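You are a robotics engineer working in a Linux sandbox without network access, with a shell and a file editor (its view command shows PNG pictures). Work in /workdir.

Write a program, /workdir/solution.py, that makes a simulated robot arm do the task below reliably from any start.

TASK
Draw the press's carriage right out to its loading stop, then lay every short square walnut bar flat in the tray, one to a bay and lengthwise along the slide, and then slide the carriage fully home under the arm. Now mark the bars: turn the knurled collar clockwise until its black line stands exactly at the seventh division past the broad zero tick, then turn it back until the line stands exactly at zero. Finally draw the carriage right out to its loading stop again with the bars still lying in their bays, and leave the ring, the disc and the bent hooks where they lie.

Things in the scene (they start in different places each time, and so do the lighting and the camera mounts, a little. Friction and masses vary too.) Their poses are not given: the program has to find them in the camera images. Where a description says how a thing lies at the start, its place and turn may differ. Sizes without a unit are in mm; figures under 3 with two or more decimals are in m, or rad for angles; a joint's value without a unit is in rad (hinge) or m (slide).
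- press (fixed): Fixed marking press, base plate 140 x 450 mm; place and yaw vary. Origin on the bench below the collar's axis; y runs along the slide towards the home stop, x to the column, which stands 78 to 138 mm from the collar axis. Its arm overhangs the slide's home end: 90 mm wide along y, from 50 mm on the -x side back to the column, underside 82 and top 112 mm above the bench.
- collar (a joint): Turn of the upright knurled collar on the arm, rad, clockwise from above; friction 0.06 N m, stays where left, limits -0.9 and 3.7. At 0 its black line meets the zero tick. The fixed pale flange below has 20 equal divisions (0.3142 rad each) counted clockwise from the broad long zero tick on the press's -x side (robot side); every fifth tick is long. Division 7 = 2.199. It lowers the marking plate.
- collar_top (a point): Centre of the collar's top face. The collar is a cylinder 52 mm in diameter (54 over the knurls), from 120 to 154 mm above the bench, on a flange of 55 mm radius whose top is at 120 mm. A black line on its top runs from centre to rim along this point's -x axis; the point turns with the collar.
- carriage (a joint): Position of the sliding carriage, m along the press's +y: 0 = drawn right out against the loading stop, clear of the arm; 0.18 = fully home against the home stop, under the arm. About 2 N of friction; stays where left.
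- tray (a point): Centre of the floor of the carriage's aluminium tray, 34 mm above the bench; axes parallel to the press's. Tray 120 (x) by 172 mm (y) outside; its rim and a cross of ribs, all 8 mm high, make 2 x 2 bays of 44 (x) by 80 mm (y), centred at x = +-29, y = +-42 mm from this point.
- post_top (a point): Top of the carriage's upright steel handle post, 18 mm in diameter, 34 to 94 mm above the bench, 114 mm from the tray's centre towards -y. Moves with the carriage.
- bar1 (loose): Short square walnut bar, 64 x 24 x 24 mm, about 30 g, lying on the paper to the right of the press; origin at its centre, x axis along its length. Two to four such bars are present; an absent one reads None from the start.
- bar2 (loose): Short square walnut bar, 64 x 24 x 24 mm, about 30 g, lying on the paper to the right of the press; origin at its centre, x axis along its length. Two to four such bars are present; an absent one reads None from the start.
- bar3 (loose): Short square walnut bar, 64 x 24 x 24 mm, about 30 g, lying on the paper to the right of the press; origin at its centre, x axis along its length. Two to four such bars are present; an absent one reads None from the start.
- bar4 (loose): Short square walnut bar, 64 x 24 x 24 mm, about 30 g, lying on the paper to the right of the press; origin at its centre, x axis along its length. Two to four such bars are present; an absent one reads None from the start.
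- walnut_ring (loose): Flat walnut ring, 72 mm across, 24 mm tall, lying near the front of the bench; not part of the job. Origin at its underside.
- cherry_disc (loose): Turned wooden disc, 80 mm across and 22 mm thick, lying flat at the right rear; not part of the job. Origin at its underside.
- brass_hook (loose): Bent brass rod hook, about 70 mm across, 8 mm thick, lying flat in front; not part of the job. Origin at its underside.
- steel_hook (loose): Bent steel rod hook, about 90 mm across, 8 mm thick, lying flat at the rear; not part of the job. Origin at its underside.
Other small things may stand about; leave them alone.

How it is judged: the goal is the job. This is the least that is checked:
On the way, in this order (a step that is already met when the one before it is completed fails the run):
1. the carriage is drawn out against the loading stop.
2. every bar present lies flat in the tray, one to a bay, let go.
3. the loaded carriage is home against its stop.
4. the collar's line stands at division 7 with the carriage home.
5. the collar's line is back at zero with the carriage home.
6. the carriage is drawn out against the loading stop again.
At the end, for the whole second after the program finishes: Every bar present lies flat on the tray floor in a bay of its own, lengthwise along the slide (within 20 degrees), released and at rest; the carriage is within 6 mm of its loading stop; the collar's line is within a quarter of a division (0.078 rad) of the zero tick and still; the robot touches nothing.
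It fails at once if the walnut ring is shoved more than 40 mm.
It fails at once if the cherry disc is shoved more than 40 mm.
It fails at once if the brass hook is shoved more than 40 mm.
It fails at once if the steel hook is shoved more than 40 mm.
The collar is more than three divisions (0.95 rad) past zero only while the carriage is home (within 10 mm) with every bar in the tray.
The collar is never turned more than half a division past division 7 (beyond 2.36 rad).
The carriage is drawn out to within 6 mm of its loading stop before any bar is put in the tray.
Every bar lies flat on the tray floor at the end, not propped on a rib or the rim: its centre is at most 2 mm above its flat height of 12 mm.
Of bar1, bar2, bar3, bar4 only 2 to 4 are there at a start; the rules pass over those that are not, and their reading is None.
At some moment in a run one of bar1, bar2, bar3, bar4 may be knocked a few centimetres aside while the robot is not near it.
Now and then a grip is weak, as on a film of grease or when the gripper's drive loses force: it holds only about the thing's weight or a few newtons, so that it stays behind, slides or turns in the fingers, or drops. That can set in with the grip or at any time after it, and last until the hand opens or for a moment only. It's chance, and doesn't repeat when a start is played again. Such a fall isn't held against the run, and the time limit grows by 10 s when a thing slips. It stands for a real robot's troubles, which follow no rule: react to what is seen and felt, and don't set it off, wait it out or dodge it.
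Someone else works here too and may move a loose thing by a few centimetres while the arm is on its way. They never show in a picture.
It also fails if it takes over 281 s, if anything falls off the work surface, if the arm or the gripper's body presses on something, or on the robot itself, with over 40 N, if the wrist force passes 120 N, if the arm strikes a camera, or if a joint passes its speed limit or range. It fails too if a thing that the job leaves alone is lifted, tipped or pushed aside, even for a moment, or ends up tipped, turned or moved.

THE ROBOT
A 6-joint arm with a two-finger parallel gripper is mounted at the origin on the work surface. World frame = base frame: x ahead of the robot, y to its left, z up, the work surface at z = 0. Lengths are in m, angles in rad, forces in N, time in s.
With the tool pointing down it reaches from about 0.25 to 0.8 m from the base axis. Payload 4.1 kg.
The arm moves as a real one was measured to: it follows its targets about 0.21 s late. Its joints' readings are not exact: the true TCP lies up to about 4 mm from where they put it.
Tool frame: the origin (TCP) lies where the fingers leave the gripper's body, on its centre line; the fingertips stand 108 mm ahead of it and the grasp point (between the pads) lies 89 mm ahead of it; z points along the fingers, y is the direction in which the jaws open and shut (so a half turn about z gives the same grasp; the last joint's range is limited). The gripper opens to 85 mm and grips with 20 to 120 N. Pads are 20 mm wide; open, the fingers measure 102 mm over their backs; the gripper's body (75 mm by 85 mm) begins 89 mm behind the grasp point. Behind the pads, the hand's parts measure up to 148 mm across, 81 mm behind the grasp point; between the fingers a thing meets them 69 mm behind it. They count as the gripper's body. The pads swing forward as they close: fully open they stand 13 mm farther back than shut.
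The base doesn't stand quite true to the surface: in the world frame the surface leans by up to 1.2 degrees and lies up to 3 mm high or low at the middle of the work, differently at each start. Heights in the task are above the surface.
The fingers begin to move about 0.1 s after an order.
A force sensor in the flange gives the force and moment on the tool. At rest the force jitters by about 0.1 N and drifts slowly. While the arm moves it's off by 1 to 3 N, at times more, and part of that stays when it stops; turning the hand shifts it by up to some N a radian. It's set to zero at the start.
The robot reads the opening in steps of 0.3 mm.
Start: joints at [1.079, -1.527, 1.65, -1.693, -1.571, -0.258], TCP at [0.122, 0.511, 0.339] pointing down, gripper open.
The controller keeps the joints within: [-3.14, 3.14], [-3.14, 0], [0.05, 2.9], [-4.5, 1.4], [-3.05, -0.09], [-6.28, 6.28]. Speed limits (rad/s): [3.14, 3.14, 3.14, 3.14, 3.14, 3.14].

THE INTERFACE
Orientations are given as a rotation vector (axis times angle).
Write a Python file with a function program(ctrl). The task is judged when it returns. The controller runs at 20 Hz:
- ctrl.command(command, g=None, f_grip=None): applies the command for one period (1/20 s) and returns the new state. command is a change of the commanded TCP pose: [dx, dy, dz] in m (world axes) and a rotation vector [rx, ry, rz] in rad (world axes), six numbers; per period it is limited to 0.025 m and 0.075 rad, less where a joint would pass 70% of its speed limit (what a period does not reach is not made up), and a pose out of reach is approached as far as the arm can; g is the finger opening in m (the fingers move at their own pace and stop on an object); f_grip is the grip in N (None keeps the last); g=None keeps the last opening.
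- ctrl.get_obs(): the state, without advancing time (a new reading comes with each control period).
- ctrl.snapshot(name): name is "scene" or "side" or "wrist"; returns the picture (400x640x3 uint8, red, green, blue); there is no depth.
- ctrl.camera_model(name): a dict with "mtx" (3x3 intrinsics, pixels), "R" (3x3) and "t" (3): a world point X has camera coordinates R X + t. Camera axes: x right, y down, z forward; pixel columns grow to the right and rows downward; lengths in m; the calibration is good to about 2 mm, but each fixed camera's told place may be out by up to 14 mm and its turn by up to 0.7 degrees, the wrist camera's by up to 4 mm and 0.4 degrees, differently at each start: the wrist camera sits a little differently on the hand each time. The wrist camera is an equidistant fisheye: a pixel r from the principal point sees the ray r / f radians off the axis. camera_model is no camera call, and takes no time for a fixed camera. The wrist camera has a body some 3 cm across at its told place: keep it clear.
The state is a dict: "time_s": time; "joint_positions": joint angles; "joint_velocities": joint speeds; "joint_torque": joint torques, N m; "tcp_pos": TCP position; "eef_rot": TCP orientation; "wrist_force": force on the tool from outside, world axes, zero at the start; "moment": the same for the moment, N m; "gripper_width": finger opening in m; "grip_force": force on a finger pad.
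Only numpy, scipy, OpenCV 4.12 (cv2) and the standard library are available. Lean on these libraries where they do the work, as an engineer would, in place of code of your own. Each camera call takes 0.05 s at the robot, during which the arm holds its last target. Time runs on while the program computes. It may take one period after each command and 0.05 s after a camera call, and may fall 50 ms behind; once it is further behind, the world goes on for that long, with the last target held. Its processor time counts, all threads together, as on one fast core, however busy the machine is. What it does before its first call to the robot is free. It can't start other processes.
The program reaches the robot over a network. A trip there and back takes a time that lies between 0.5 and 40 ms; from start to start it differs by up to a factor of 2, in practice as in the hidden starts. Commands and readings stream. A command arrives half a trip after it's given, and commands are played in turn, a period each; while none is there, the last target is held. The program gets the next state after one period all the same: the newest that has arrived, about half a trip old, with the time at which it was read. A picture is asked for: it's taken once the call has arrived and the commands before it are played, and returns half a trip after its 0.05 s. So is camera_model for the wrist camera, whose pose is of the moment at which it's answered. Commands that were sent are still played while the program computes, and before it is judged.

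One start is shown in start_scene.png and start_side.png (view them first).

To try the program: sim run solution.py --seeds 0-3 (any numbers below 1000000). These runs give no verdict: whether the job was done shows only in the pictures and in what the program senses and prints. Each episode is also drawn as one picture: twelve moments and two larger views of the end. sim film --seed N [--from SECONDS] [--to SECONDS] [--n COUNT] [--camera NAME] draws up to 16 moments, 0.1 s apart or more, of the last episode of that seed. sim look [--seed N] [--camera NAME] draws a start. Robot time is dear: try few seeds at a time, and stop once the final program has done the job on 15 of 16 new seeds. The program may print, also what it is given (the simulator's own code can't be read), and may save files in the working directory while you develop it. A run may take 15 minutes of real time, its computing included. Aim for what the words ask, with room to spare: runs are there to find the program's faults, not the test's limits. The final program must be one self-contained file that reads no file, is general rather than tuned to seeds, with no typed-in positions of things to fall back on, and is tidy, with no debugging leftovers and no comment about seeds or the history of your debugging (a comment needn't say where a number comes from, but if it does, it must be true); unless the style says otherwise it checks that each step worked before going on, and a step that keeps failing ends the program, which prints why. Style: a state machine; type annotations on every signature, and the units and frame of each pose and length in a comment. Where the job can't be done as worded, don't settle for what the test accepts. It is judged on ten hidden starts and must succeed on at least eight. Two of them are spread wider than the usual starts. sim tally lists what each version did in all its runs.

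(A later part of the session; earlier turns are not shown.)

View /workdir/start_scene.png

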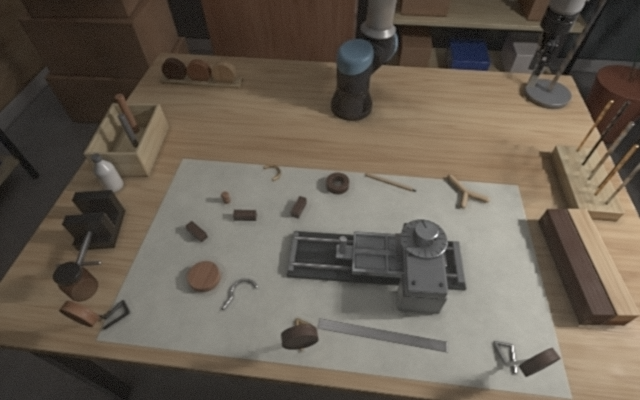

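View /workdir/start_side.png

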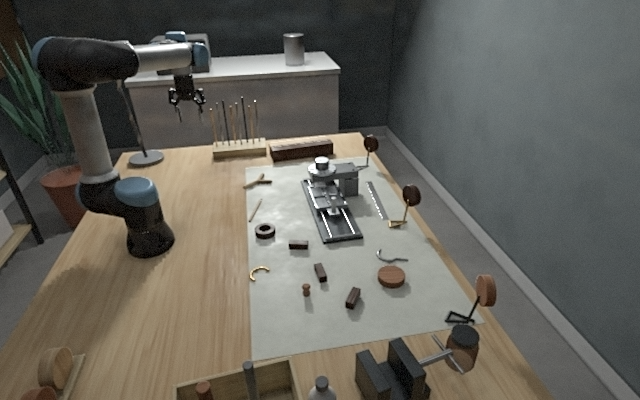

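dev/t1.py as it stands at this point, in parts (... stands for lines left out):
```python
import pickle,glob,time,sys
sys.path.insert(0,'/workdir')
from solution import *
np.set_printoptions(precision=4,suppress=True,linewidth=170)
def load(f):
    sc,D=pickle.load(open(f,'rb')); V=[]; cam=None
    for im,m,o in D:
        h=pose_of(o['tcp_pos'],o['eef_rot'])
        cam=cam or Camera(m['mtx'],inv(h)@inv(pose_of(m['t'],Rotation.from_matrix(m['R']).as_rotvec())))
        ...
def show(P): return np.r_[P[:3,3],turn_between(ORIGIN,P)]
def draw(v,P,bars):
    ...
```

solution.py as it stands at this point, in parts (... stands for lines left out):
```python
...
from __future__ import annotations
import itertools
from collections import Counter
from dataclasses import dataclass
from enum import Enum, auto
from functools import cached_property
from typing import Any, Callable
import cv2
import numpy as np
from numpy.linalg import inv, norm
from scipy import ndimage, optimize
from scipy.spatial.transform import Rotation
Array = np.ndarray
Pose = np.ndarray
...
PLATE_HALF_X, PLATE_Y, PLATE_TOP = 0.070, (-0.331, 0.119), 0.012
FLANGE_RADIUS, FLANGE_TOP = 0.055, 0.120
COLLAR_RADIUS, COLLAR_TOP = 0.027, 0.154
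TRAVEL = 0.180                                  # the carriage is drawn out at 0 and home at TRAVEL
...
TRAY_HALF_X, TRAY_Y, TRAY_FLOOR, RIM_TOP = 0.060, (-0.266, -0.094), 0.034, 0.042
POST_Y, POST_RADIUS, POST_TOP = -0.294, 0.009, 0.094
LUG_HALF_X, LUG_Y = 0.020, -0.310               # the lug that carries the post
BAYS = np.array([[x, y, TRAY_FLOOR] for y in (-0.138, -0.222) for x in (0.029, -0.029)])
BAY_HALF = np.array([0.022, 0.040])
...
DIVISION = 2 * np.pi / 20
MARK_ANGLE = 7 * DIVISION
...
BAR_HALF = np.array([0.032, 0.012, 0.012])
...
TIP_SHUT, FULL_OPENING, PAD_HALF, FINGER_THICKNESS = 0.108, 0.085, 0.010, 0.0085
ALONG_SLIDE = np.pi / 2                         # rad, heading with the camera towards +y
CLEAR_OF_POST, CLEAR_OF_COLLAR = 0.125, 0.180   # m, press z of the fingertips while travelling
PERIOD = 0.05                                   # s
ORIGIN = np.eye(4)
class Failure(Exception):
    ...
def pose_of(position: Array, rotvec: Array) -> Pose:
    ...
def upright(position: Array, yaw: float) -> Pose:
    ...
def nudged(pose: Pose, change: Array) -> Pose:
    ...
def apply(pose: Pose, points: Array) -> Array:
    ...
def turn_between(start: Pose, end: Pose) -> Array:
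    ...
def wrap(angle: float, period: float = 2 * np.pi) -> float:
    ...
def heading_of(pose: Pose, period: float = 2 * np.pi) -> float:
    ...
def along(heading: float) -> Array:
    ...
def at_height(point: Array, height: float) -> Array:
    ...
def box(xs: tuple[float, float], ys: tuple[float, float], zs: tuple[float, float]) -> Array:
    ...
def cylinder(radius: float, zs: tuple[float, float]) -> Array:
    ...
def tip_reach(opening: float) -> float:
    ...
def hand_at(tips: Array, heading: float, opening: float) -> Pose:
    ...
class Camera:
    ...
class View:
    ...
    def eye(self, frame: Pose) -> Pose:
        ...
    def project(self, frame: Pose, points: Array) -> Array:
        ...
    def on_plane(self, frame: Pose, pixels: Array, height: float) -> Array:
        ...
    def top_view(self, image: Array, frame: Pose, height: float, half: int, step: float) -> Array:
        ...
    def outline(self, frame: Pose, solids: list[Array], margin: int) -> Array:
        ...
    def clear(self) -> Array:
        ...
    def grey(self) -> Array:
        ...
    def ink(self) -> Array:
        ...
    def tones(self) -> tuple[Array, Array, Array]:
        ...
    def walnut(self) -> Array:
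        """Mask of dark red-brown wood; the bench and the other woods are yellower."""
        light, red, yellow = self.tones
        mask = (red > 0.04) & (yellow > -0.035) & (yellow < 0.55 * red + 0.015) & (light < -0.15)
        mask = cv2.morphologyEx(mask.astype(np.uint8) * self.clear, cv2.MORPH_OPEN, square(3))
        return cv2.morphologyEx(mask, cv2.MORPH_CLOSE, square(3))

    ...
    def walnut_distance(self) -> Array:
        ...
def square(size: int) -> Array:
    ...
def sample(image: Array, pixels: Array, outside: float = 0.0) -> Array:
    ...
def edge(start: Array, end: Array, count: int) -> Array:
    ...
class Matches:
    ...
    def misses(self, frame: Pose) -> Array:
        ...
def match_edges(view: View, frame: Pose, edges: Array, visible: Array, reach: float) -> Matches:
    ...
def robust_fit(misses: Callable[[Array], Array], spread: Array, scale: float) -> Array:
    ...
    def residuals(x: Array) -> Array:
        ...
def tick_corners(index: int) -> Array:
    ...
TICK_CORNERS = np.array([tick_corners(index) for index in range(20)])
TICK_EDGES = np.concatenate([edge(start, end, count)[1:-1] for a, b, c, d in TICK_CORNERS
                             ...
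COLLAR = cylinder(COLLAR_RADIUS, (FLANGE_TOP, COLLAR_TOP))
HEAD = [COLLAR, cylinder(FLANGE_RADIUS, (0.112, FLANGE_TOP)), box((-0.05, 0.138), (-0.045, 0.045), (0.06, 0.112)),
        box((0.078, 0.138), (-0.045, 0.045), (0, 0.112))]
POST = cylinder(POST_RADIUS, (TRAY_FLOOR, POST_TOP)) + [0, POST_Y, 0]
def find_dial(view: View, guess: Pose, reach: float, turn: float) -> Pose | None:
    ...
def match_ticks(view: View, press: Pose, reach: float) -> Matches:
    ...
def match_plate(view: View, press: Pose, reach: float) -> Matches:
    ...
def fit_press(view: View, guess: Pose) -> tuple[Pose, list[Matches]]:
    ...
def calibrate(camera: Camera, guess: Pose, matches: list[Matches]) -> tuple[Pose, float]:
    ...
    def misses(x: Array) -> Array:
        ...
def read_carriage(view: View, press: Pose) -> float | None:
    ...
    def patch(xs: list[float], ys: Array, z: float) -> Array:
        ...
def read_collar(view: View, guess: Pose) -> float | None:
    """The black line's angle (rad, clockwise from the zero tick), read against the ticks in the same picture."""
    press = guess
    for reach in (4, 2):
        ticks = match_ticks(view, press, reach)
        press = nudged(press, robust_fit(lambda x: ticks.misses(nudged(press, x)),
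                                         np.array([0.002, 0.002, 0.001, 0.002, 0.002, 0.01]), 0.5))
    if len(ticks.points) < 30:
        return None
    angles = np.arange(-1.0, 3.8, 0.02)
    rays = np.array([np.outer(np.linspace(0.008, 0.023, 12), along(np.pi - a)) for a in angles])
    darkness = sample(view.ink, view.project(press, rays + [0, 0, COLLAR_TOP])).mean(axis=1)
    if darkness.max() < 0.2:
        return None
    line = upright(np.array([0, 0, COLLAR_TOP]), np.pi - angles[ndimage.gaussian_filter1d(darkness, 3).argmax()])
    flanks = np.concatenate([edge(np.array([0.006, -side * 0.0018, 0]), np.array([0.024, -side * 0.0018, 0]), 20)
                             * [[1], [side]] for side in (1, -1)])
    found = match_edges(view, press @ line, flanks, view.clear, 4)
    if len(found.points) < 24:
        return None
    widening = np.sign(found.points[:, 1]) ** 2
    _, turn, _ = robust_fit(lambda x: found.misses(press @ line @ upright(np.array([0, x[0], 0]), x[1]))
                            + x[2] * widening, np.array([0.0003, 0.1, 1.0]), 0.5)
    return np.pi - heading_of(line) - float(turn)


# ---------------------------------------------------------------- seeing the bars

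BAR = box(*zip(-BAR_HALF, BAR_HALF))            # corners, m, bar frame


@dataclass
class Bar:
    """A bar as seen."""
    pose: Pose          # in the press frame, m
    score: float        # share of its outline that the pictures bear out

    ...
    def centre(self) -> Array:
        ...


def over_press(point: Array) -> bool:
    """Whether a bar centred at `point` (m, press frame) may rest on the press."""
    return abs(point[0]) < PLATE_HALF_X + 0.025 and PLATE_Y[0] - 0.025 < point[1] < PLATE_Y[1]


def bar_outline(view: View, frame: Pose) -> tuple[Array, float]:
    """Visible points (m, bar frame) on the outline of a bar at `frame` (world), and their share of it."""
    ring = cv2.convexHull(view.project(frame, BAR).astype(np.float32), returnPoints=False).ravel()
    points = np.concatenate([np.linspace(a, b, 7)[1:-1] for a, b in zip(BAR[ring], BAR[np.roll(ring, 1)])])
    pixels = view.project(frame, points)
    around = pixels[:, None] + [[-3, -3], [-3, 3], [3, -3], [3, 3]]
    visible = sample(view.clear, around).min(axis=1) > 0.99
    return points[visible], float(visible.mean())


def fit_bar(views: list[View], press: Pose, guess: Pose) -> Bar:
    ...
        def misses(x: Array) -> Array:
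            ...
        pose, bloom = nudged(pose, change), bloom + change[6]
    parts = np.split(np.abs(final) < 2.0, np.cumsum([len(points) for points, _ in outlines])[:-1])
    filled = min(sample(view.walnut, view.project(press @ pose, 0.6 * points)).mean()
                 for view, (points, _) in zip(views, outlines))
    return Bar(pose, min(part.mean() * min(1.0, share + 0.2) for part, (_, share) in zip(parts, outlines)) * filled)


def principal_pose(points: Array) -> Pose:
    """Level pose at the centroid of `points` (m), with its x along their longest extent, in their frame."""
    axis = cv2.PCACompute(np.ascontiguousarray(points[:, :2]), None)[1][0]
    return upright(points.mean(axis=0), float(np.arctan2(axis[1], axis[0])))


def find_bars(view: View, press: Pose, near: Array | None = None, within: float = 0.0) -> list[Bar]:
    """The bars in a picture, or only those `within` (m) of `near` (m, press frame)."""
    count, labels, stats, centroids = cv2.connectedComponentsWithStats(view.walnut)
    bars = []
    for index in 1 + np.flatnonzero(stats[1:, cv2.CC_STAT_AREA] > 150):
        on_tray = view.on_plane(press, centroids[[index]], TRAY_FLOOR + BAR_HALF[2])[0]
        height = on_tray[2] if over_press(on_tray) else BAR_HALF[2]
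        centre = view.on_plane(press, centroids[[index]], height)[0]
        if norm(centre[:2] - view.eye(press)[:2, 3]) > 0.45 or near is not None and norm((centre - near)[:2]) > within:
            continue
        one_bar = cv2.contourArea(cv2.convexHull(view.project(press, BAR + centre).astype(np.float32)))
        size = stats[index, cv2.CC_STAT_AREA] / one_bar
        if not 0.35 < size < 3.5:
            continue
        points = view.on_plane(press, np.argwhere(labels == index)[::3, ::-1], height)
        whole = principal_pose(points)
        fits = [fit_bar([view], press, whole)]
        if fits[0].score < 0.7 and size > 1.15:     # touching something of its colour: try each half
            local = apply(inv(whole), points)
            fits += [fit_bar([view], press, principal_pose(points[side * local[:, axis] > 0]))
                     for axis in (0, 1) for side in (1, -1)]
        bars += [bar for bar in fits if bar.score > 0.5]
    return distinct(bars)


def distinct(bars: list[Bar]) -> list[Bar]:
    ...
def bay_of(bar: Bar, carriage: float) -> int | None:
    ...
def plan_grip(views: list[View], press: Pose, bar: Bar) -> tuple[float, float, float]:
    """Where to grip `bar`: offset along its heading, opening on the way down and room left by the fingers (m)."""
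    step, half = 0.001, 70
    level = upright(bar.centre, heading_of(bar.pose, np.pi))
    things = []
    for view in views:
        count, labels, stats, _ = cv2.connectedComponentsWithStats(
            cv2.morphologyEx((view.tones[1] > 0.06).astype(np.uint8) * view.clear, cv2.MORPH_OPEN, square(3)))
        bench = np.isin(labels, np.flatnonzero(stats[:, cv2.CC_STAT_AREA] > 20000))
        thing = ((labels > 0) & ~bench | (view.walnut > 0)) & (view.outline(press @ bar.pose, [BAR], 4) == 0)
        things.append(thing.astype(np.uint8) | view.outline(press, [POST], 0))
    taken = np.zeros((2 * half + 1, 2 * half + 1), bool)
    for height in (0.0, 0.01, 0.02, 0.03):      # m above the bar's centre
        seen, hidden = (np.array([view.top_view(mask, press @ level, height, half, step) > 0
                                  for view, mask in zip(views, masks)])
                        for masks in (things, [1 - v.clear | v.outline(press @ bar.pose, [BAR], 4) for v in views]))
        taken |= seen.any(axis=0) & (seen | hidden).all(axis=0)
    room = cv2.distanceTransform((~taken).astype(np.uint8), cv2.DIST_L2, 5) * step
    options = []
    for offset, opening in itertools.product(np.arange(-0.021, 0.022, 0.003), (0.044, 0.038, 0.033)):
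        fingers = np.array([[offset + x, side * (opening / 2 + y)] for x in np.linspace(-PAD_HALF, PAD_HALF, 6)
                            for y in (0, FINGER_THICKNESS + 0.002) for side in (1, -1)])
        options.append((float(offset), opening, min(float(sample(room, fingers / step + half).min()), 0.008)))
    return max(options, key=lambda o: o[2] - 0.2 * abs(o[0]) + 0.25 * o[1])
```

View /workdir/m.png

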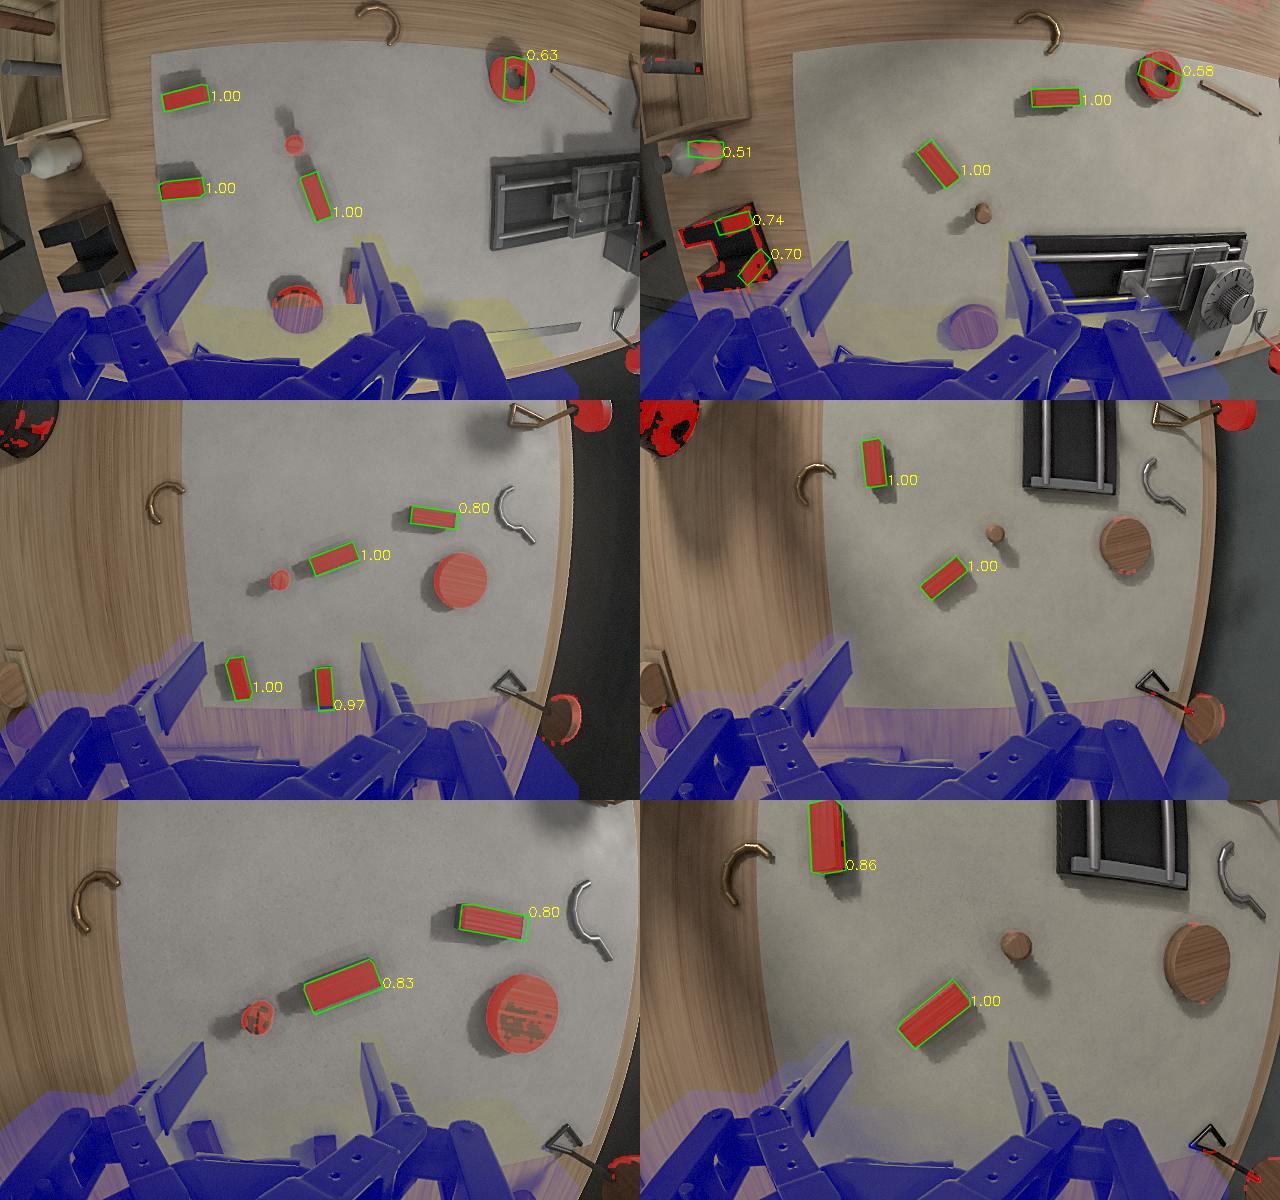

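```bash
cd /workdir; cat > dev/t2.py <<'E'
from t1 import *
out=[]
for f in sorted(glob.glob('data/w_*')):
    cam,V=load(f); M=[]
    for v in V[:5]:
        c=v.eye(ORIGIN)[:3,3]
        g=find_dial(v,upright(np.array([c[0],c[1],0]),0),.25,.7)
        if g is None: continue
        p,m=fit_press(v,g); M+=m
    P,e=calibrate(cam,p,M)
    print(V[0].project(V[0].hand,box((-.01,.01),(-.0425,.0425),(.095,.095)))[::2])
    for b in find_bars(V[6],P):
        vs=[v for v in V[5:] if bar_outline(v,P@b.pose)[1]>.8]
        O=[bar_outline(v,P@b.pose)[0] for v in vs]
        mis=lambda x: np.concatenate([sample(v.walnut_distance,v.project(P@nudged(b.pose,x),o*(1+x[[6,7,7]])),10) for v,o in zip(vs,O)])+.5
        x=robust_fit(mis,np.array([.02,.02,.02,.001,.001,.5,.2,.2]),1.5)
        print(len(vs),nudged(b.pose,x)[:3,3],BAR_HALF*2000*(1+x[[6,7,7]]),np.std(mis(x)))
        if len(out)<8:
          for v in vs[-1:]:
            c=v.project(P,b.centre).astype(int); F=P@nudged(b.pose,x)
            h=cv2.convexHull(v.project(F,BAR*(1+x[[6,7,7]])).astype('f4'))
            for im in (v.rgb,np.repeat(np.clip(v.tones[1]*1000+40,0,255).astype('u1')[...,None],3,2)):
                k=cv2.resize(cv2.getRectSubPix(im,(101,101),(float(c[0]),float(c[1]))),None,fx=4,fy=4,interpolation=cv2.INTER_CUBIC)
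                cv2.polylines(k,[((h-c+50.5)*4).astype('i4')],True,(0,255,0)); out.append(k)
cv2.imwrite('m.png',np.vstack([np.hstack(out[::2]),np.hstack(out[1::2])])[...,::-1])
E
OMP_NUM_THREADS=1 python3 dev/t2.py
```

View /workdir/m.png

```text
[[207.6202 274.3565]
 [358.0883 274.5235]
 [203.1177 241.6679]
 [358.8502 240.7067]]
3 [-0.0551 -0.6035  0.0162] [62.2912 20.1908 20.1908] 0.4428474625083082
2 [-0.2229 -0.7715  0.0115] [60.896  23.4576 23.4576] 0.3275210707331007
1 [-0.0905 -0.8029  0.0093] [58.6627 22.9572 22.9572] 0.31435493783243196
2 [ 0.0899 -0.5597  0.02  ] [54.6274 21.4164 21.4164] 0.38286621308992735
[[212.7813 273.0291]
 [364.2364 273.5234]
 [208.5701 240.0884]
 [365.359  239.5901]]
2 [-0.2746 -0.2995  0.0129] [61.0721 23.0909 23.0909] 0.6341346911856395
3 [-0.1765 -0.4593  0.0083] [62.4368 23.4528 23.4528] 0.4010702668089531
```

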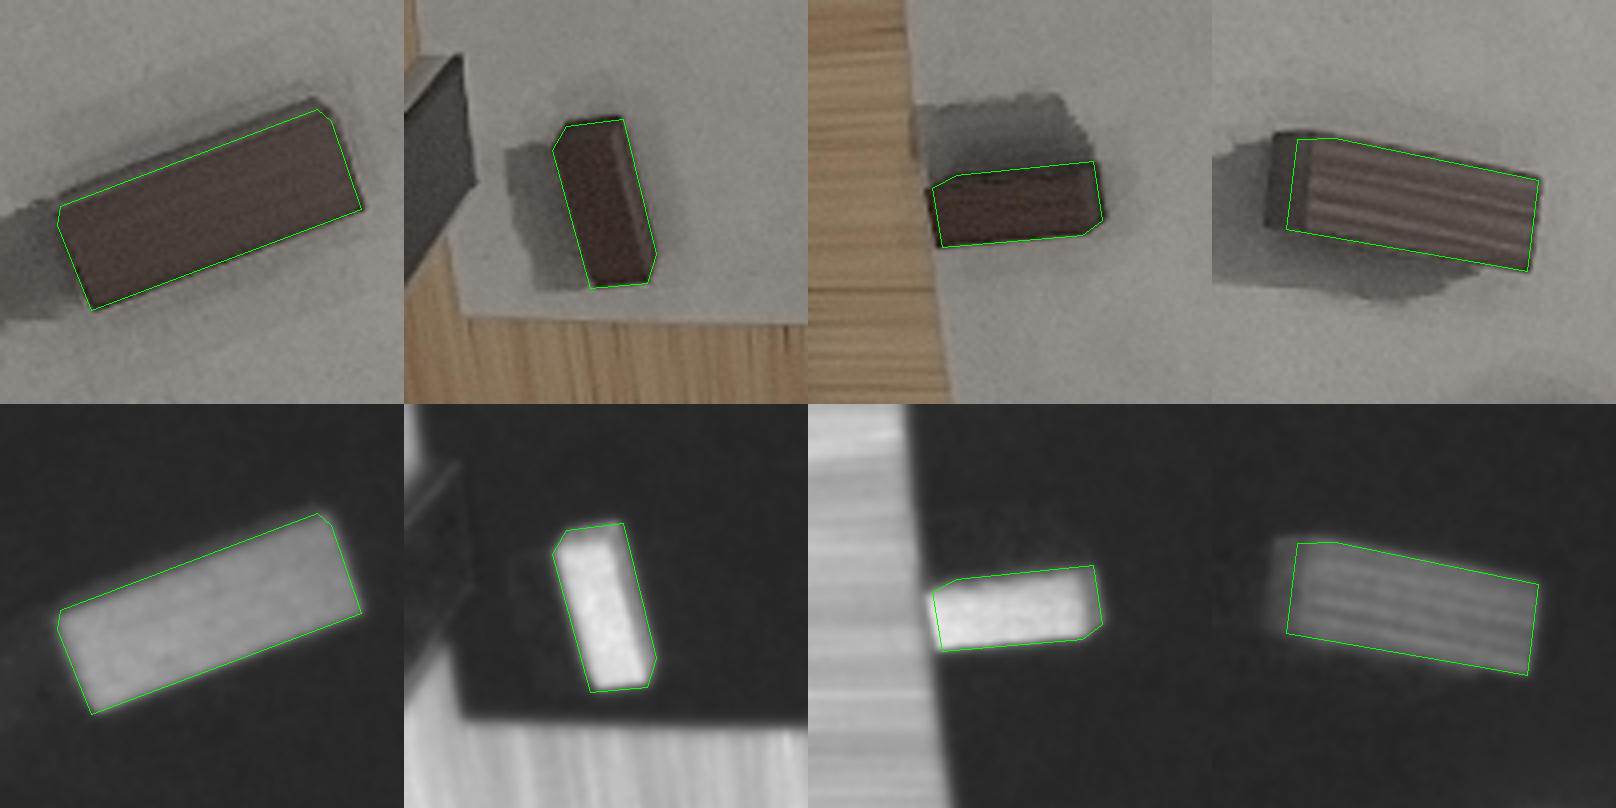

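```bash
cd /workdir; python3 - <<'E'
s=open('solution.py').read()
a=s.index('def bar_outline'); b=s.index('def principal_pose')
s=s[:a]+'''def bar_edges(view: View, frame: Pose, corners: Array) -> tuple[Array, float]:
    """Visible points (m, bar frame) on the outline of `corners` of a bar at `frame` (world), and their share."""
    ring = cv2.convexHull(view.project(frame, corners).astype(np.float32), returnPoints=False).ravel()
    points = np.concatenate([np.linspace(a, b, 8)[1:-1] for a, b in zip(corners[ring], corners[np.roll(ring, 1)])])
    around = view.project(frame, points)[:, None] + [[-2, -2], [-2, 2], [2, -2], [2, 2]]
    visible = sample(view.clear, around).min(axis=1) > 0.99
    return points[visible], float(visible.mean())


def bar_misses(view: View, frame: Pose, outline: Array, top: Array, bloom: float) -> Array:
    """Pixels by which the walnut, less its `bloom`, spills over a bar's `outline` or falls short of its `top` face.

    The sides may show or not: seen at a slant they mirror the paper and lose their colour.
    """
    distance = sample(view.walnut_distance, view.project(frame, np.r_[outline, top])) + bloom
    return np.r_[np.minimum(distance[:len(outline)], 0), np.maximum(distance[len(outline):], 0)]


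def bar_score(view: View, press: Pose, pose: Pose) -> float:
    """How well, from 0 to 1, a picture bears out a bar at `pose` (press frame)."""
    frame = press @ pose
    (outline, share), (top, top_share) = bar_edges(view, frame, BAR), bar_edges(view, frame, BAR_TOP)
    if min(share, top_share) < 0.5:
        return 0.0
    parts = np.split(np.abs(bar_misses(view, frame, outline, top, 0.4)) < 2.0, [len(outline)])
    inside = view.project(frame, np.r_[top * [0.7, 0.5, 1], top * [0.4, 0.1, 1]])
    light, around = (np.median(sample(view.tones[0], pixels)) for pixels in (inside, view.project(frame, 1.5 * outline)))
    if not over_press(pose[:3, 3]) and light > around - 0.1:
        return 0.0
    return float(parts[0].mean() * parts[1].mean() * sample(view.walnut, inside).mean() * min(1.0, share + 0.2))


def fit_bar(views: list[View], press: Pose, guess: Pose) -> Bar:
    """Fit a bar to the walnut in `views`, starting from `guess` (press frame)."""
    if len(views) == 1:
        rise, lean = 0.0005, 0.002
    else:
        rise, lean = (0.01, 0.1) if over_press(guess[:3, 3]) else (0.001, 0.002)
    spread = np.r_[0.02, 0.02, rise, lean, lean, 0.5, [0.3] * len(views)]
    pose = guess
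    for scale in (4.0, 1.0):
        edges = [[bar_edges(view, press @ pose, corners)[0] for corners in (BAR, BAR_TOP)] for view in views]
        if min(len(points) for pair in edges for points in pair) < 10:
            return Bar(pose, 0.0)

        def misses(x: Array) -> Array:
            frame = press @ nudged(pose, x)
            return np.concatenate([bar_misses(view, frame, *pair, 0.4 + bloom)
                                   for view, pair, bloom in zip(views, edges, x[6:])])

        pose = nudged(pose, robust_fit(misses, spread, scale))
    return Bar(pose, min(bar_score(view, press, pose) for view in views))


'''+s[b:]
s=s.replace('''BAR = box(*zip(-BAR_HALF, BAR_HALF))            # corners, m, bar frame
''','''BAR = box(*zip(-BAR_HALF, BAR_HALF))            # corners, m, bar frame
BAR_TOP = BAR[BAR[:, 2] > 0]
''')
s=s.replace("yellow < 0.55 * red + 0.015","yellow < 0.5 * red + 0.015").replace("if bar.score > 0.5]","if bar.score > 0.55]")
s=s.replace("    widening = np.sign(found.points[:, 1]) ** 2\n","").replace("+ x[2] * widening,","+ x[2],")
s=s.replace("count, labels, stats","_, labels, stats")
s+='''

# ---------------------------------------------------------------- the arm

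class Arm:
    """Motion, grip and wrist pictures. Poses and points are in `frame`, whose pose is in the world."""

    def __init__(self, ctrl: Any) -> None:
        self.ctrl = ctrl
        self.state = ctrl.get_obs()
        self.frame: Pose = ORIGIN
        self.target: Pose = self.hand       # the commanded tool pose in the world, m
        model = ctrl.camera_model("wrist")
        to_camera = np.r_[np.c_[model["R"], model["t"]], [[0, 0, 0, 1]]]
        self.camera = Camera(np.array(model["mtx"], float), inv(self.hand) @ inv(to_camera))

    @property
    def hand(self) -> Pose:
        """The tool as measured, in the world."""
        return pose_of(self.state["tcp_pos"], self.state["eef_rot"])

    @property
    def pose(self) -> Pose:
        """The tool as commanded, in `frame`."""
        return inv(self.frame) @ self.target

    @property
    def opening(self) -> float:
        """Measured opening, m."""
        return float(self.state["gripper_width"])

    @property
    def tips(self) -> Array:
        """Measured point between the fingertips, m, in `frame`."""
        return apply(inv(self.frame) @ self.hand, np.array([0, 0, tip_reach(self.opening)]))

    @property
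    def force(self) -> Array:
        """Force on the tool, N, in the axes of `frame`."""
        return self.state["wrist_force"] @ self.frame[:3, :3]

    def step(self, pose: Pose, opening: float | None = None, grip: float | None = None) -> None:
        """Command `pose` (in `frame`), and an opening (m) and grip (N) if given, for one period."""
        target = self.frame @ pose
        change = np.r_[target[:3, 3] - self.target[:3, 3], turn_between(self.target, target)]
        self.state = self.ctrl.command(change, opening, grip)
        self.target = target

    def wait(self, seconds: float) -> None:
        """Hold the target."""
        for _ in range(round(seconds / PERIOD)):
            self.step(self.pose)

    def settle(self) -> bool:
        """Wait for the arm to reach its target; says whether it did."""
        for _ in range(20):
            if (norm(self.hand[:3, 3] - self.target[:3, 3]) < 0.0003
                    and norm(turn_between(self.hand, self.target)) < 0.0015):
                return True
            self.step(self.pose)
        return False

    def glide(self, goal: Pose, speed: float = 0.35, turn_rate: float = 1.2,
              stop: Callable[[], bool] | None = None) -> bool:
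        """Command a smooth straight move to `goal`, at up to `speed` (m/s) and `turn_rate` (rad/s).

        Says whether the move ran its course without `stop` coming true.
        """
        start = self.pose
        shift, spin = goal[:3, 3] - start[:3, 3], heading_of(goal) - heading_of(start)
        tilt = turn_between(upright(np.zeros(3), spin) @ start, goal)
        cruise = max(norm(shift) / speed, abs(spin) / turn_rate, PERIOD)
        ramp = min(0.15 + norm(shift) / cruise + 0.1 * abs(spin) / cruise, cruise + 0.15)
        rates = np.convolve(np.ones(int(np.ceil(cruise / PERIOD))), np.hanning(int(ramp / PERIOD) + 2)[1:-1])
        for share in np.cumsum(rates) / rates.sum():
            pose = pose_of(np.zeros(3), share * tilt) @ upright(np.zeros(3), share * spin) @ start
            pose[:3, 3] = start[:3, 3] + share * shift
            self.step(pose)
            if stop and stop():
                return False
        return True

    def go(self, goal: Pose, speed: float = 0.35) -> None:
        """Move through free space to `goal`, or as near as the arm reaches, and come to rest."""
        for _ in range(2):
            self.glide(goal, speed)
            if self.settle():
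                return
            self.target = self.hand

    def shifted(self, shift: Array) -> Pose:
        """The commanded pose moved by `shift` (m, in `frame`)."""
        return upright(shift, 0) @ self.pose

    def rise_to(self, height: float, speed: float = 0.25) -> None:
        """Raise the fingertips to at least `height` (m, in `frame`)."""
        short = height + tip_reach(self.opening) - self.pose[2, 3]
        if short > 0.001:
            self.glide(self.shifted(np.array([0, 0, short])), speed)

    def fly_to(self, goal: Pose) -> None:
        """Go to `goal` (press frame) over the top of the press and come to rest."""
        start = self.pose
        path = np.linspace(start[:2, 3], goal[:2, 3], 20)
        by_head = np.any(np.all(np.abs(path - [0.04, 0]) < [0.17, 0.10], axis=1))
        safe = (CLEAR_OF_COLLAR if by_head else CLEAR_OF_POST) + tip_reach(self.opening)
        self.rise_to(safe - tip_reach(self.opening))
        if goal[2, 3] < safe - 0.001:
            self.glide(upright(np.array([0, 0, safe - goal[2, 3]]), 0) @ goal)
            self.wait(0.15)
        self.go(goal)

    def back_off(self, shift: Array) -> None:
        """Stop pressing: put the target `shift` (m, in `frame`) from where the tool is."""
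        pose = self.pose
        wanted = (inv(self.frame) @ self.hand)[:3, 3] + shift - pose[:3, 3]
        self.step(self.shifted(wanted * min(1.0, 0.02 / (norm(wanted) + 1e-9))))

    def guarded(self, goal: Pose, speed: float, limit: float) -> bool:
        """Move to `goal` at `speed` (m/s), but back off from a force over `limit` (N); says whether it arrived."""
        rest, way = self.force, goal[:3, 3] - self.pose[:3, 3]

        def blocked() -> bool:
            return bool(norm(self.force - rest) > limit)

        arrived = self.glide(goal, speed, stop=blocked)
        for _ in range(6):
            if not arrived:
                break
            self.step(self.pose)
            arrived = not blocked()
        if not arrived:
            self.back_off(-0.002 * way / (norm(way) + 1e-9))
        return arrived

    def feel(self, direction: Array, distance: float, speed: float, limit: float) -> Array | None:
        """Creep up to `distance` (m) along `direction` at `speed` (m/s) until `limit` (N) resists.

        Gives the fingertips' place (m, in `frame`) at the touch, or None if nothing was met.
        """
        rest = self.force
        for count in range(round(distance / speed / PERIOD) + 5):
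            self.step(self.shifted(direction * speed * PERIOD * (count * speed * PERIOD < distance)))
            if (rest - self.force) @ direction > limit:
                touch = self.tips
                self.back_off(-0.0003 * direction)
                return touch
        return None

    def order_fingers(self, opening: float) -> None:
        """Set the fingers moving to `opening` (m)."""
        self.step(self.pose, opening)

    def fingers(self, opening: float, grip: float | None = None) -> float:
        """Move the fingers to `opening` (m) with `grip` (N) and give the opening at which they stop."""
        history = []
        for _ in range(50):
            self.step(self.pose, opening, grip)
            history.append(self.opening)
            if len(history) > 6 and np.ptp(history[-4:]) < 0.0005:
                break
        return self.opening

    def look(self) -> View:
        """A wrist picture from where the arm rests."""
        rgb = self.ctrl.snapshot("wrist")
        self.state = self.ctrl.get_obs()
        return View(self.camera, rgb, self.hand, self.opening)

    def over(self, point: Array, heading: float) -> Pose:
        """Tool pose with its TCP at the height of `point` (m) and the camera straight above it, in `frame`."""
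        pose = hand_at(np.zeros(3), heading, 0)
        pose[:3, 3] = point - at_height(pose[:3, :3] @ self.camera.mount[:3, 3], 0)
        return pose


# ---------------------------------------------------------------- the job

class State(Enum):
    """The steps of the job."""
    FIND_PRESS = auto()
    CALIBRATE = auto()
    TOUCH_COLLAR = auto()
    DRAW_OUT = auto()
    SURVEY = auto()
    PICK = auto()
    PLACE = auto()
    CHECK_TRAY = auto()
    PUSH_HOME = auto()
    TURN_TO_MARK = auto()
    TURN_TO_ZERO = auto()
    DONE = auto()


# Viewpoints that sweep the arm's reach: m, world frame, with the TCP at the height given.
PRESS_SWEEP = [np.array([0.52, y, 0.42]) for y in (0.26, 0.10, 0.40, -0.06)]
BAR_SWEEP = [np.array([0.50, y, 0.40]) for y in (0.0, -0.2, -0.4)]
WIDE_SWEEP = [np.array([x, y, 0.40]) for x, y in ((0.38, -0.35), (0.64, -0.3), (0.66, 0.0), (0.55, 0.2), (0.4, 0.15))]
MAX_TRIES = 4
GRIP_HEIGHT = 0.0105        # m, fingertips above a bar's underside: just clear of the tray's rim


class Job:
    """The state machine. Each step checks its result and gives the next state."""

    def __init__(self, ctrl: Any) -> None:
        self.arm = Arm(ctrl)
        self.faults: Counter[State] = Counter()
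        self.state = State.FIND_PRESS
        self.matches: list[Matches] = []    # edges of the press that were seen from the first viewpoint
        self.carriage = 0.0                 # m from the loading stop
        self.loose: list[Bar] = []          # bars known to lie outside the bays
        self.filled: set[int] = set()       # bays with a bar in them
        self.false_hits: list[Array] = []   # m, press frame: places where a close look found no bar
        self.bar_count = 0                  # the most bars seen at one time
        self.bench_clear = False
        self.grip_offset = 0.0              # m along the heading, from the held bar's centre to the fingers
        self.holding_collar = False
        self.marked = False

    @property
    def press(self) -> Pose:
        """The press in the world."""
        return self.arm.frame

    def run(self) -> None:
        """Run the steps until the job is done."""
        steps = {State.FIND_PRESS: self.find_press, State.CALIBRATE: self.calibrate,
                 State.TOUCH_COLLAR: self.touch_collar, State.DRAW_OUT: self.draw_out, State.SURVEY: self.survey,
                 State.PICK: self.pick, State.PLACE: self.place, State.CHECK_TRAY: self.check_tray,
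                 State.PUSH_HOME: self.push_home, State.TURN_TO_MARK: self.turn_to_mark,
                 State.TURN_TO_ZERO: self.turn_to_zero}
        while self.state is not State.DONE:
            self.state = steps[self.state]()

    def report(self, text: str) -> None:
        """Print what the present step found."""
        print(f"{self.arm.state['time_s']:5.1f} s {self.state.name}: {text}")

    def retry(self, why: str, then: State | None = None, tries: int = MAX_TRIES) -> State:
        """Count a fault of the present step; gives the state to go on with, or gives up."""
        self.faults[self.state] += 1
        if self.faults[self.state] >= tries:
            raise Failure(f"{why}, at fault {tries} of this step")
        self.report(why)
        return then or self.state

    # -- finding the press

    def find_press(self) -> State:
        """Sweep the bench until the dial shows."""
        for point in PRESS_SWEEP:
            self.arm.go(self.arm.over(point, ALONG_SLIDE))
            view = self.arm.look()
            guess = find_dial(view, upright(at_height(point, 0), 0), 0.28, 0.7)
            if guess is not None:
                self.arm.frame, self.matches = fit_press(view, guess)
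                return State.CALIBRATE
        return self.retry("the press's dial is not in sight", tries=2)

    def calibrate(self) -> State:
        """Look at the dial with the hand turned three ways, to fit the press and the camera's mount together."""
        arm, matches = self.arm, list(self.matches)
        for point, heading in (((-0.01, -0.15, 0.36), 0.2), ((0, 0, 0.29), ALONG_SLIDE), ((0, -0.05, 0.31), np.pi)):
            arm.go(arm.over(np.array(point), heading))
            view = arm.look()
            guess = find_dial(view, self.press, 0.02, 0.035)
            if guess is None:
                return self.retry("the dial was lost from sight", tries=3)
            matches += fit_press(view, guess)[1]
        m0=arm.camera.mount; f0=arm.camera.matrix[0,0] #DBG
        arm.frame, miss = calibrate(arm.camera, self.press, matches)
        print('cal',(arm.camera.mount[:3,3]-m0[:3,3])*1e3,turn_between(m0,arm.camera.mount),arm.camera.matrix[0,0]/f0,self.press[:3,3],turn_between(ORIGIN,self.press)) #DBG
        if miss > 0.6:
            return self.retry(f"the pictures of the press disagree by {miss:.1f} pixels", tries=3)
        self.report(f"press at {self.press[:2, 3].round(3)} m, fitted to {miss:.2f} pixels")
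        return State.TOUCH_COLLAR

    def touch_collar(self) -> State:
        """Touch the collar's top, which fixes the press's height and the camera's place along the tool."""
        arm = self.arm
        arm.order_fingers(0.0)
        arm.glide(hand_at(np.array([0, 0, CLEAR_OF_COLLAR]), ALONG_SLIDE, 0))
        arm.go(hand_at(np.array([0, 0, COLLAR_TOP + 0.008]), ALONG_SLIDE, 0), 0.08)
        touch = arm.feel(np.array([0, 0, -1]), 0.017, 0.006, 3.0)
        arm.rise_to(CLEAR_OF_COLLAR + 0.015)
        arm.order_fingers(FULL_OPENING)
        if touch is None:
            return self.retry("the collar's top was not where it was seen", State.CALIBRATE, 2)
        error = touch[2] - COLLAR_TOP
        print('touch',error*1e3) #DBG
        arm.frame = self.press @ upright(np.array([0, 0, error]), 0)
        arm.camera.mount = upright(np.array([0, 0, -error]), 0) @ arm.camera.mount
        self.see_carriage(TRAVEL / 2)
        return State.DRAW_OUT

    # -- the carriage

    def see_carriage(self, expected: float) -> View:
        """Measure the carriage's position from above, looking first where it is `expected` (m)."""
        for position in (expected, TRAVEL / 2, 0.0, TRAVEL):
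            self.arm.fly_to(self.arm.over(np.array([0, TRAY_Y[0] + 0.03 + 0.75 * position, 0.29]), ALONG_SLIDE))
            view = self.arm.look()
            found = read_carriage(view, self.press)
            if found is not None:
                self.carriage = found
                return view
        raise Failure("the carriage cannot be made out")

    def slide(self, goal: float) -> bool:
        """Move the carriage by its post against the stop at `goal` (m); says whether it is seen there."""
        arm, opening = self.arm, 0.05
        post = np.array([0, POST_Y + self.carriage, POST_TOP - 0.024])
        way = np.array([0, 1.0 if goal > TRAVEL / 2 else -1.0, 0])
        arm.order_fingers(opening)
        arm.fly_to(hand_at(at_height(post, CLEAR_OF_POST), ALONG_SLIDE, opening))
        if arm.guarded(hand_at(post, ALONG_SLIDE, opening), 0.07, 12.0) and arm.fingers(0.0, 30.0) > POST_RADIUS:
            run = abs(goal - self.carriage) - 0.004
            if run <= 0 or arm.guarded(arm.shifted(run * way), 0.07, 25.0):
                t=arm.feel(way, 0.010, 0.006, 6.0)
                print('stop', None if t is None else (t[1]-POST_Y)*1e3, self.carriage, arm.force) #DBG
                arm.wait(0.2)
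        arm.fingers(opening)
        arm.rise_to(CLEAR_OF_POST)
        arm.order_fingers(FULL_OPENING)
        self.see_carriage(goal)
        self.report(f"carriage at {1000 * self.carriage:.1f} mm")
        return abs(self.carriage - goal) < 0.0025

    def draw_out(self) -> State:
        """Draw the carriage out against its loading stop."""
        if not self.slide(0.0):
            return self.retry("the carriage is not at its loading stop", tries=6)
        return State.CHECK_TRAY if self.bar_count else State.SURVEY

    def push_home(self) -> State:
        """Slide the loaded carriage home."""
        if not self.slide(TRAVEL):
            return self.retry("the carriage is not home")
        return State.TURN_TO_MARK

    # -- the bars

    def survey(self) -> State:
        """Look over the bench for bars outside the tray, more widely if one has gone missing."""
        self.arm.order_fingers(FULL_OPENING)
        found = self.sweep(BAR_SWEEP)
        if len(found) + len(self.filled) < max(self.bar_count, 2):
            found = distinct(found + self.sweep(WIDE_SWEEP))
        self.loose = found
        self.report(f"{len(found)} loose bars, {len(self.filled)} in bays")
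        for b in found: print('   ',b.centre,b.score) #DBG
        if found:
            self.bar_count = max(self.bar_count, min(len(BAYS), sum(b.score > 0.85 for b in found) + len(self.filled)))
            return State.PICK
        if len(self.filled) < max(self.bar_count, 2):
            self.false_hits.clear()
            return self.retry("a bar is missing", State.CHECK_TRAY, 3)
        self.bench_clear = True
        return State.CHECK_TRAY

    def sweep(self, points: list[Array]) -> list[Bar]:
        """The bars outside the filled bays that are seen from `points` (m, world), nearer end first."""
        arm, found = self.arm, []
        points = [apply(inv(self.press), point) for point in points]
        if norm(points[-1] - arm.tips) < norm(points[0] - arm.tips):
            points.reverse()
        for point in points:
            arm.fly_to(arm.over(point, ALONG_SLIDE))
            found += find_bars(arm.look(), self.press)
        known = self.false_hits + [BAYS[index] for index in self.filled]
        return [bar for bar in distinct(found) if 0.25 < norm(apply(self.press, bar.centre)[:2]) < 0.85
                and all(norm((bar.centre - place)[:2]) > 0.025 for place in known)]

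    def sight_bar(self, guess: Bar) -> tuple[Bar, list[View]] | None:
        """Look at a bar from straight above and again with the open hand poised over it."""
        arm = self.arm
        arm.order_fingers(FULL_OPENING)
        for _ in range(3):
            arm.fly_to(arm.over(at_height(guess.centre, 0.265), heading_of(guess.pose, np.pi)))
            first = arm.look()
            seen = [bar for bar in find_bars(first, self.press, guess.centre, 0.1) if bay_of(bar, self.carriage) is None]
            if not seen:
                return None
            guess = min(seen, key=lambda bar: norm(bar.centre - guess.centre))
            by_post = norm(guess.centre[:2] - [0, POST_Y]) < 0.15 or over_press(guess.centre)
            poised = hand_at(at_height(guess.centre, CLEAR_OF_POST if by_post else 0.075),
                             heading_of(guess.pose, np.pi), FULL_OPENING)
            if norm((poised - arm.pose)[:2, 3]) > 0.1 or abs(heading_of(poised) - heading_of(arm.pose)) > 0.5:
                arm.fly_to(poised)
            else:
                arm.go(poised)
            views = [first, arm.look()]
            bar = fit_bar(views, self.press, guess.pose)
            print('  sight',guess.centre,guess.score,bar.centre,bar.score,heading_of(bar.pose,np.pi)) #DBG
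            if bar.score > 0.55 and (over_press(bar.centre) or norm(bar.centre - guess.centre) < 0.005):
                return bar, views
        return None

    def pick(self) -> State:
        """Grip a loose bar across its width and lift it."""
        arm, tries = self.arm, 10
        self.bench_clear = False
        self.loose.sort(key=lambda bar: (not over_press(bar.centre), norm(bar.centre - BAYS.mean(axis=0))))
        guess = self.loose.pop(0)
        sighting = self.sight_bar(guess)
        if sighting is None:
            self.false_hits.append(guess.centre)
            return self.retry("no bar to be seen from close by", State.PICK if self.loose else State.CHECK_TRAY, tries)
        bar, views = sighting
        self.loose = [other for other in self.loose if norm((other.centre - bar.centre)[:2]) > 0.02]
        offset, opening, room = plan_grip(views, self.press, bar)
        print('  grip',offset,opening,room) #DBG
        heading = heading_of(bar.pose, np.pi)
        tips = bar.centre + offset * along(heading) + [0, 0, GRIP_HEIGHT - BAR_HALF[2]]
        arm.order_fingers(opening)
        arm.glide(hand_at(at_height(tips, arm.tips[2]), heading, FULL_OPENING))
        arm.fingers(opening)
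        grip = hand_at(tips, heading, 2 * BAR_HALF[1])
        if not arm.guarded(grip, 0.06, 8.0):
            arm.rise_to(CLEAR_OF_POST)
            return self.retry("the fingers met something on the way down", State.CHECK_TRAY, tries)
        arm.fingers(0.0, 40.0)
        if not self.holds_bar():
            arm.fingers(opening)
            arm.rise_to(CLEAR_OF_POST)
            return self.retry("the fingers did not close on the bar", State.CHECK_TRAY, tries)
        self.grip_offset = offset
        arm.rise_to(CLEAR_OF_POST, 0.15)
        return State.PLACE

    def holds_bar(self) -> bool:
        """Whether the opening is that of a bar's width."""
        return abs(self.arm.opening - 2 * BAR_HALF[1]) < 0.005

    def place(self) -> State:
        """Carry the bar to a free bay, lower it until it touches the floor and let go."""
        arm = self.arm
        blocked = [i for i, bay in enumerate(BAYS)
                   if any(np.all(np.abs(bar.centre - bay)[:2] < [0.045, 0.065]) for bar in self.loose)]
        index = min(set(range(len(BAYS))) - self.filled, key=lambda i: (i in blocked, i))
        tips = BAYS[index] + [0, self.carriage + self.grip_offset, GRIP_HEIGHT]
        width = 2 * BAR_HALF[1]
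        arm.glide(hand_at(at_height(tips, CLEAR_OF_POST), ALONG_SLIDE, width), 0.3, stop=lambda: not self.holds_bar())
        arm.settle()
        arm.look() #DBG
        if self.holds_bar() and arm.guarded(hand_at(tips + [0, 0, 0.014], ALONG_SLIDE, width), 0.08, 6.0):
            t=arm.feel(np.array([0, 0, -1]), 0.019, 0.012, 2.5) if self.holds_bar() else None
            print('  floor',None if t is None else (t[2]-TRAY_FLOOR)*1e3, arm.opening) #DBG
        held = self.holds_bar()
        if held:
            arm.fingers(0.038)
        arm.rise_to(CLEAR_OF_POST)
        if not held:
            self.loose.clear()
            return self.retry("the bar slipped from the fingers", State.CHECK_TRAY, 8)
        return State.CHECK_TRAY

    def check_tray(self) -> State:
        """See which bays are filled and what is left to do."""
        self.arm.order_fingers(FULL_OPENING)
        view = self.see_carriage(0.0)
        bars = find_bars(view, self.press, BAYS.mean(axis=0), 0.2)
        for b in bars: print('   tray',b.centre,heading_of(b.pose,np.pi),b.score,self.carriage) #DBG
        self.filled = {bay_of(bar, self.carriage) for bar in bars} - {None}
        astray = [bar for bar in bars if bay_of(bar, self.carriage) is None
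                  and all(norm((bar.centre - place)[:2]) > 0.025 for place in self.false_hits)]
        self.loose = distinct(astray + [bar for bar in self.loose if not over_press(bar.centre)])
        self.bar_count = max(self.bar_count, len(self.filled))
        self.report(f"{len(self.filled)} of {self.bar_count} bars lie in bays")
        if self.carriage > 0.003:
            return self.retry("the carriage has moved off its stop", State.DRAW_OUT)
        if len(self.filled) < len(BAYS):
            if self.loose:
                return State.PICK
            if len(self.filled) < self.bar_count or not (self.bench_clear or self.marked):
                return State.SURVEY
        return State.DONE if self.marked else State.PUSH_HOME

    # -- the collar

    def see_collar(self) -> float:
        """The line's angle (rad, clockwise from zero) from where the hand is."""
        for _ in range(3):
            angle = read_collar(self.arm.look(), self.press)
            if angle is not None:
                return angle
        raise Failure("the collar's line cannot be read")

    def see_collar_from_above(self) -> float:
        """Let go of the collar, if it is held, and read its angle (rad) from above."""
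        arm = self.arm
        if self.holding_collar:
            arm.fingers(FULL_OPENING)
            self.holding_collar = False
        arm.fly_to(arm.over(np.array([0, 0, CLEAR_OF_COLLAR + TIP_SHUT]), heading_of(arm.pose)))
        return self.see_collar()

    def grip_collar(self) -> bool:
        """Grip the collar with the camera on the side of its line; says whether that worked."""
        arm = self.arm
        heading = np.pi - self.see_collar_from_above()
        arm.go(hand_at(np.array([0, 0, CLEAR_OF_COLLAR]), heading, FULL_OPENING))
        if arm.guarded(hand_at(np.array([0, 0, FLANGE_TOP + 0.009]), heading, 2 * COLLAR_RADIUS), 0.07, 12.0):
            self.holding_collar = True
            return abs(arm.fingers(0.0, 25.0) - 2 * COLLAR_RADIUS) < 0.006
        return False

    def turn_collar(self, goal: float) -> bool:
        """Turn the line to `goal` (rad), reading it on the way; says whether it stands there.

        The hand never turns further than the line has left to go, so a slip cannot cause an overshoot.
        """
        arm = self.arm
        if not self.holding_collar and not self.grip_collar():
            return False
        for _ in range(8):
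            angle = self.see_collar()
            print('  collar',angle,np.pi-heading_of(arm.pose),arm.force,arm.opening) #DBG
            left = goal - angle
            if abs(left) < 0.01:
                self.report(f"line at division {angle / DIVISION:.2f}")
                return True
            if abs(np.pi - heading_of(arm.pose) - angle) > 0.25:
                return False
            turn = left if abs(left) < 0.2 else np.sign(left) * min(abs(left) - 0.1, 1.1)
            arm.glide(upright(np.zeros(3), -turn) @ arm.pose, turn_rate=0.8)
            arm.settle()
        return False

    def turn_to_mark(self) -> State:
        """Turn the collar to the seventh division."""
        if not self.turn_collar(MARK_ANGLE):
            self.see_collar_from_above()
            return self.retry("the collar did not follow the hand to the mark", tries=5)
        self.arm.wait(1.0)
        return State.TURN_TO_ZERO

    def turn_to_zero(self) -> State:
        """Turn the collar back to zero and see that it stays there once let go."""
        self.turn_collar(0.0)
        angle = self.see_collar_from_above()
        print('  released',angle) #DBG
        if abs(angle) > 0.03:
            return self.retry(f"the line stands at division {angle / DIVISION:.2f}, not at zero", tries=5)
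        self.marked = True
        return State.DRAW_OUT


def program(ctrl: Any) -> None:
    """Do the job, or print why it cannot be done."""
    job = Job(ctrl)
    try:
        job.run()
    except Failure as failure:
        job.report(f"giving up: {failure}")
    else:
        job.report("the bars are marked and the carriage is drawn out")
'''
open('solution.py','w').write(s)
E
mv solution.py dev/src.py; sed -i 's/from solution import/from src import/' dev/t1.py
cat > dev/build.sh <<'E'
# dev/run.py = source with debug prints + recorder; solution.py = source without the debug lines
cd /workdir
grep -v '#DBG' dev/src.py > solution.py
cat dev/src.py dev/rec.py > dev/run.py
E
cat > dev/rec.py <<'E'

import pickle,time as _t,traceback
np.set_printoptions(precision=4,suppress=True,linewidth=170)
LOG=[];TR=[]
_look=Arm.look; _step=Arm.step
def look(self):
    v=_look(self); LOG.append(dict(t=self.state['time_s'],st=J[0].state.name,rgb=v.rgb,hand=v.hand,op=v.opening,K=self.camera.matrix,mount=self.camera.mount,press=self.frame)); return v
def step(self,*a,**k):
    _step(self,*a,**k); TR.append(np.r_[self.state['time_s'],self.tips,self.force,self.opening,self.state['grip_force']])
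Arm.look=look; Arm.step=step
J=[]
def program(ctrl):
    job=Job(ctrl); J.append(job)
    try: job.run(); job.report('OK')
    except Failure as e: job.report(f'giving up {e}')
    except Exception: print(traceback.format_exc())
    finally:
        n=f'data/r_{_t.time_ns()//10**6%10**8}.pkl'; print(n); pickle.dump((LOG,np.array(TR)),open(n,'wb'))
E
OMP_NUM_THREADS=1 python3 dev/t1.py | grep -v '^   \[ 0.[56]'; sh dev/build.sh
```

```text
[ 0.532   0.32   -0.      0.0017  0.016   0.1041] 0.1901646913959142 [0.0003 0.0035 0.    ] [0.0009 0.0029 0.0168] 0.9994892539970852 0.18844938278198242
[ 0.5321  0.3202 -0.0001  0.0034  0.0154  0.1048] 0.19525159230257216 [0.0004 0.0034 0.    ] [0.0007 0.0025 0.0162] 0.999713017553585 0.15023469924926758
carr [0.08334594193877212, 0.08303112322432127, 0.08424062460105247, 0.08219051486167323, 0.08360242832738546]
collar [-0.057053081884189935, -0.07685058265996136, None, -0.05315225130401052, -0.06112039084458158]
0.6021521091461182
    [-0.2231 -0.7706  0.012  -0.     -0.      1.594 ] 1.0
    [-0.0567 -0.6032  0.012   0.      0.      0.2426] 1.0
    [-0.0916 -0.7989  0.012   0.     -0.      1.5291] 1.0
    [-0.1837 -0.2998  0.012  -0.     -0.      1.3268] 0.7548205031875236
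    [-0.2016 -0.3107  0.012  -0.     -0.     -0.0588] 0.727261663528841
    [-0.2197 -0.2951  0.012  -0.      0.      1.5491] 0.6802941782303152
    [-0.1969 -0.2722  0.012   0.     -0.     -0.3589] 0.6129041801696816
0.43776774406433105
    [ 0.0891 -0.5595  0.012   0.      0.     -0.2174] 1.0
    [-0.0562 -0.6026  0.012   0.      0.      0.2559] 1.0
    [-0.2237 -0.7701  0.012  -0.     -0.      1.604 ] 1.0
    [-0.0924 -0.8011  0.012  -0.     -0.      1.5524] 0.8944444444444444
    [ 0.1419 -0.6318  0.012   0.      0.0001 -0.5555] 0.6673556540966998
0.2057178020477295
    [ 0.09   -0.5597  0.012  -0.      0.     -0.2161] 1.0
    [-0.0556 -0.6029  0.012   0.      0.      0.2494] 1.0
[ 0.0897 -0.5596  0.0119 -0.      0.     -0.2154] 1.0 (-6.938893903907228e-18, 0.044, 0.008) 0.11963796615600586
[-0.0558 -0.6028  0.012   0.     -0.      0.2545] 1.0 (-6.938893903907228e-18, 0.044, 0.008) 0.12450122833251953
[ 0.6836  0.1401  0.003  -0.0006  0.0123 -0.0305] 0.15187930110722953 [-0.0002  0.0003  0.    ] [0.0039 0.0017 0.0131] 1.001886988993537 0.16313958168029785
[ 0.6837  0.1402  0.0028  0.0004  0.0115 -0.0297] 0.1657635304374274 [-0.0001  0.0002  0.    ] [0.0035 0.0015 0.0125] 1.0026874405604511 0.11689901351928711
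carr [0.1376405340426107, 0.1377543389227922, 0.1385176096321254, 0.13705984306456415, 0.13769275091004168]
collar [0.13475182492098692, 0.13156129973364544, None, 0.13677048895326718, 0.15127883202207176]
1.0874366760253906
    [-0.274  -0.3016  0.012  -0.      0.      1.6743] 1.0
    [-0.177  -0.4594  0.012  -0.      0.      0.6847] 1.0
    [-0.337  -0.1477  0.012   0.0001  0.0001  2.3218] 0.7935005493607287
    [-0.3083 -0.1292  0.012  -0.0001  0.0001  2.0925] 0.6603797310802957
    [-0.3369 -0.122   0.012  -0.      0.      0.8378] 0.553303780114683
0.11477327346801758
    [-0.2749 -0.2995  0.012  -0.      0.      1.6744] 1.0
    [-0.1767 -0.458   0.012   0.     -0.      0.6969] 1.0
0.13533425331115723
    [-0.2739 -0.2988  0.012  -0.      0.      1.6592] 1.0
    [-0.1757 -0.4573  0.012   0.     -0.      0.6993] 1.0
[-0.2743 -0.2991  0.0118 -0.      0.      1.6639] 1.0 (-6.938893903907228e-18, 0.044, 0.008) 0.10057687759399414
[-0.1762 -0.4577  0.0116  0.0001 -0.0001  0.6936] 1.0 (-6.938893903907228e-18, 0.044, 0.008) 0.09166383743286133
```

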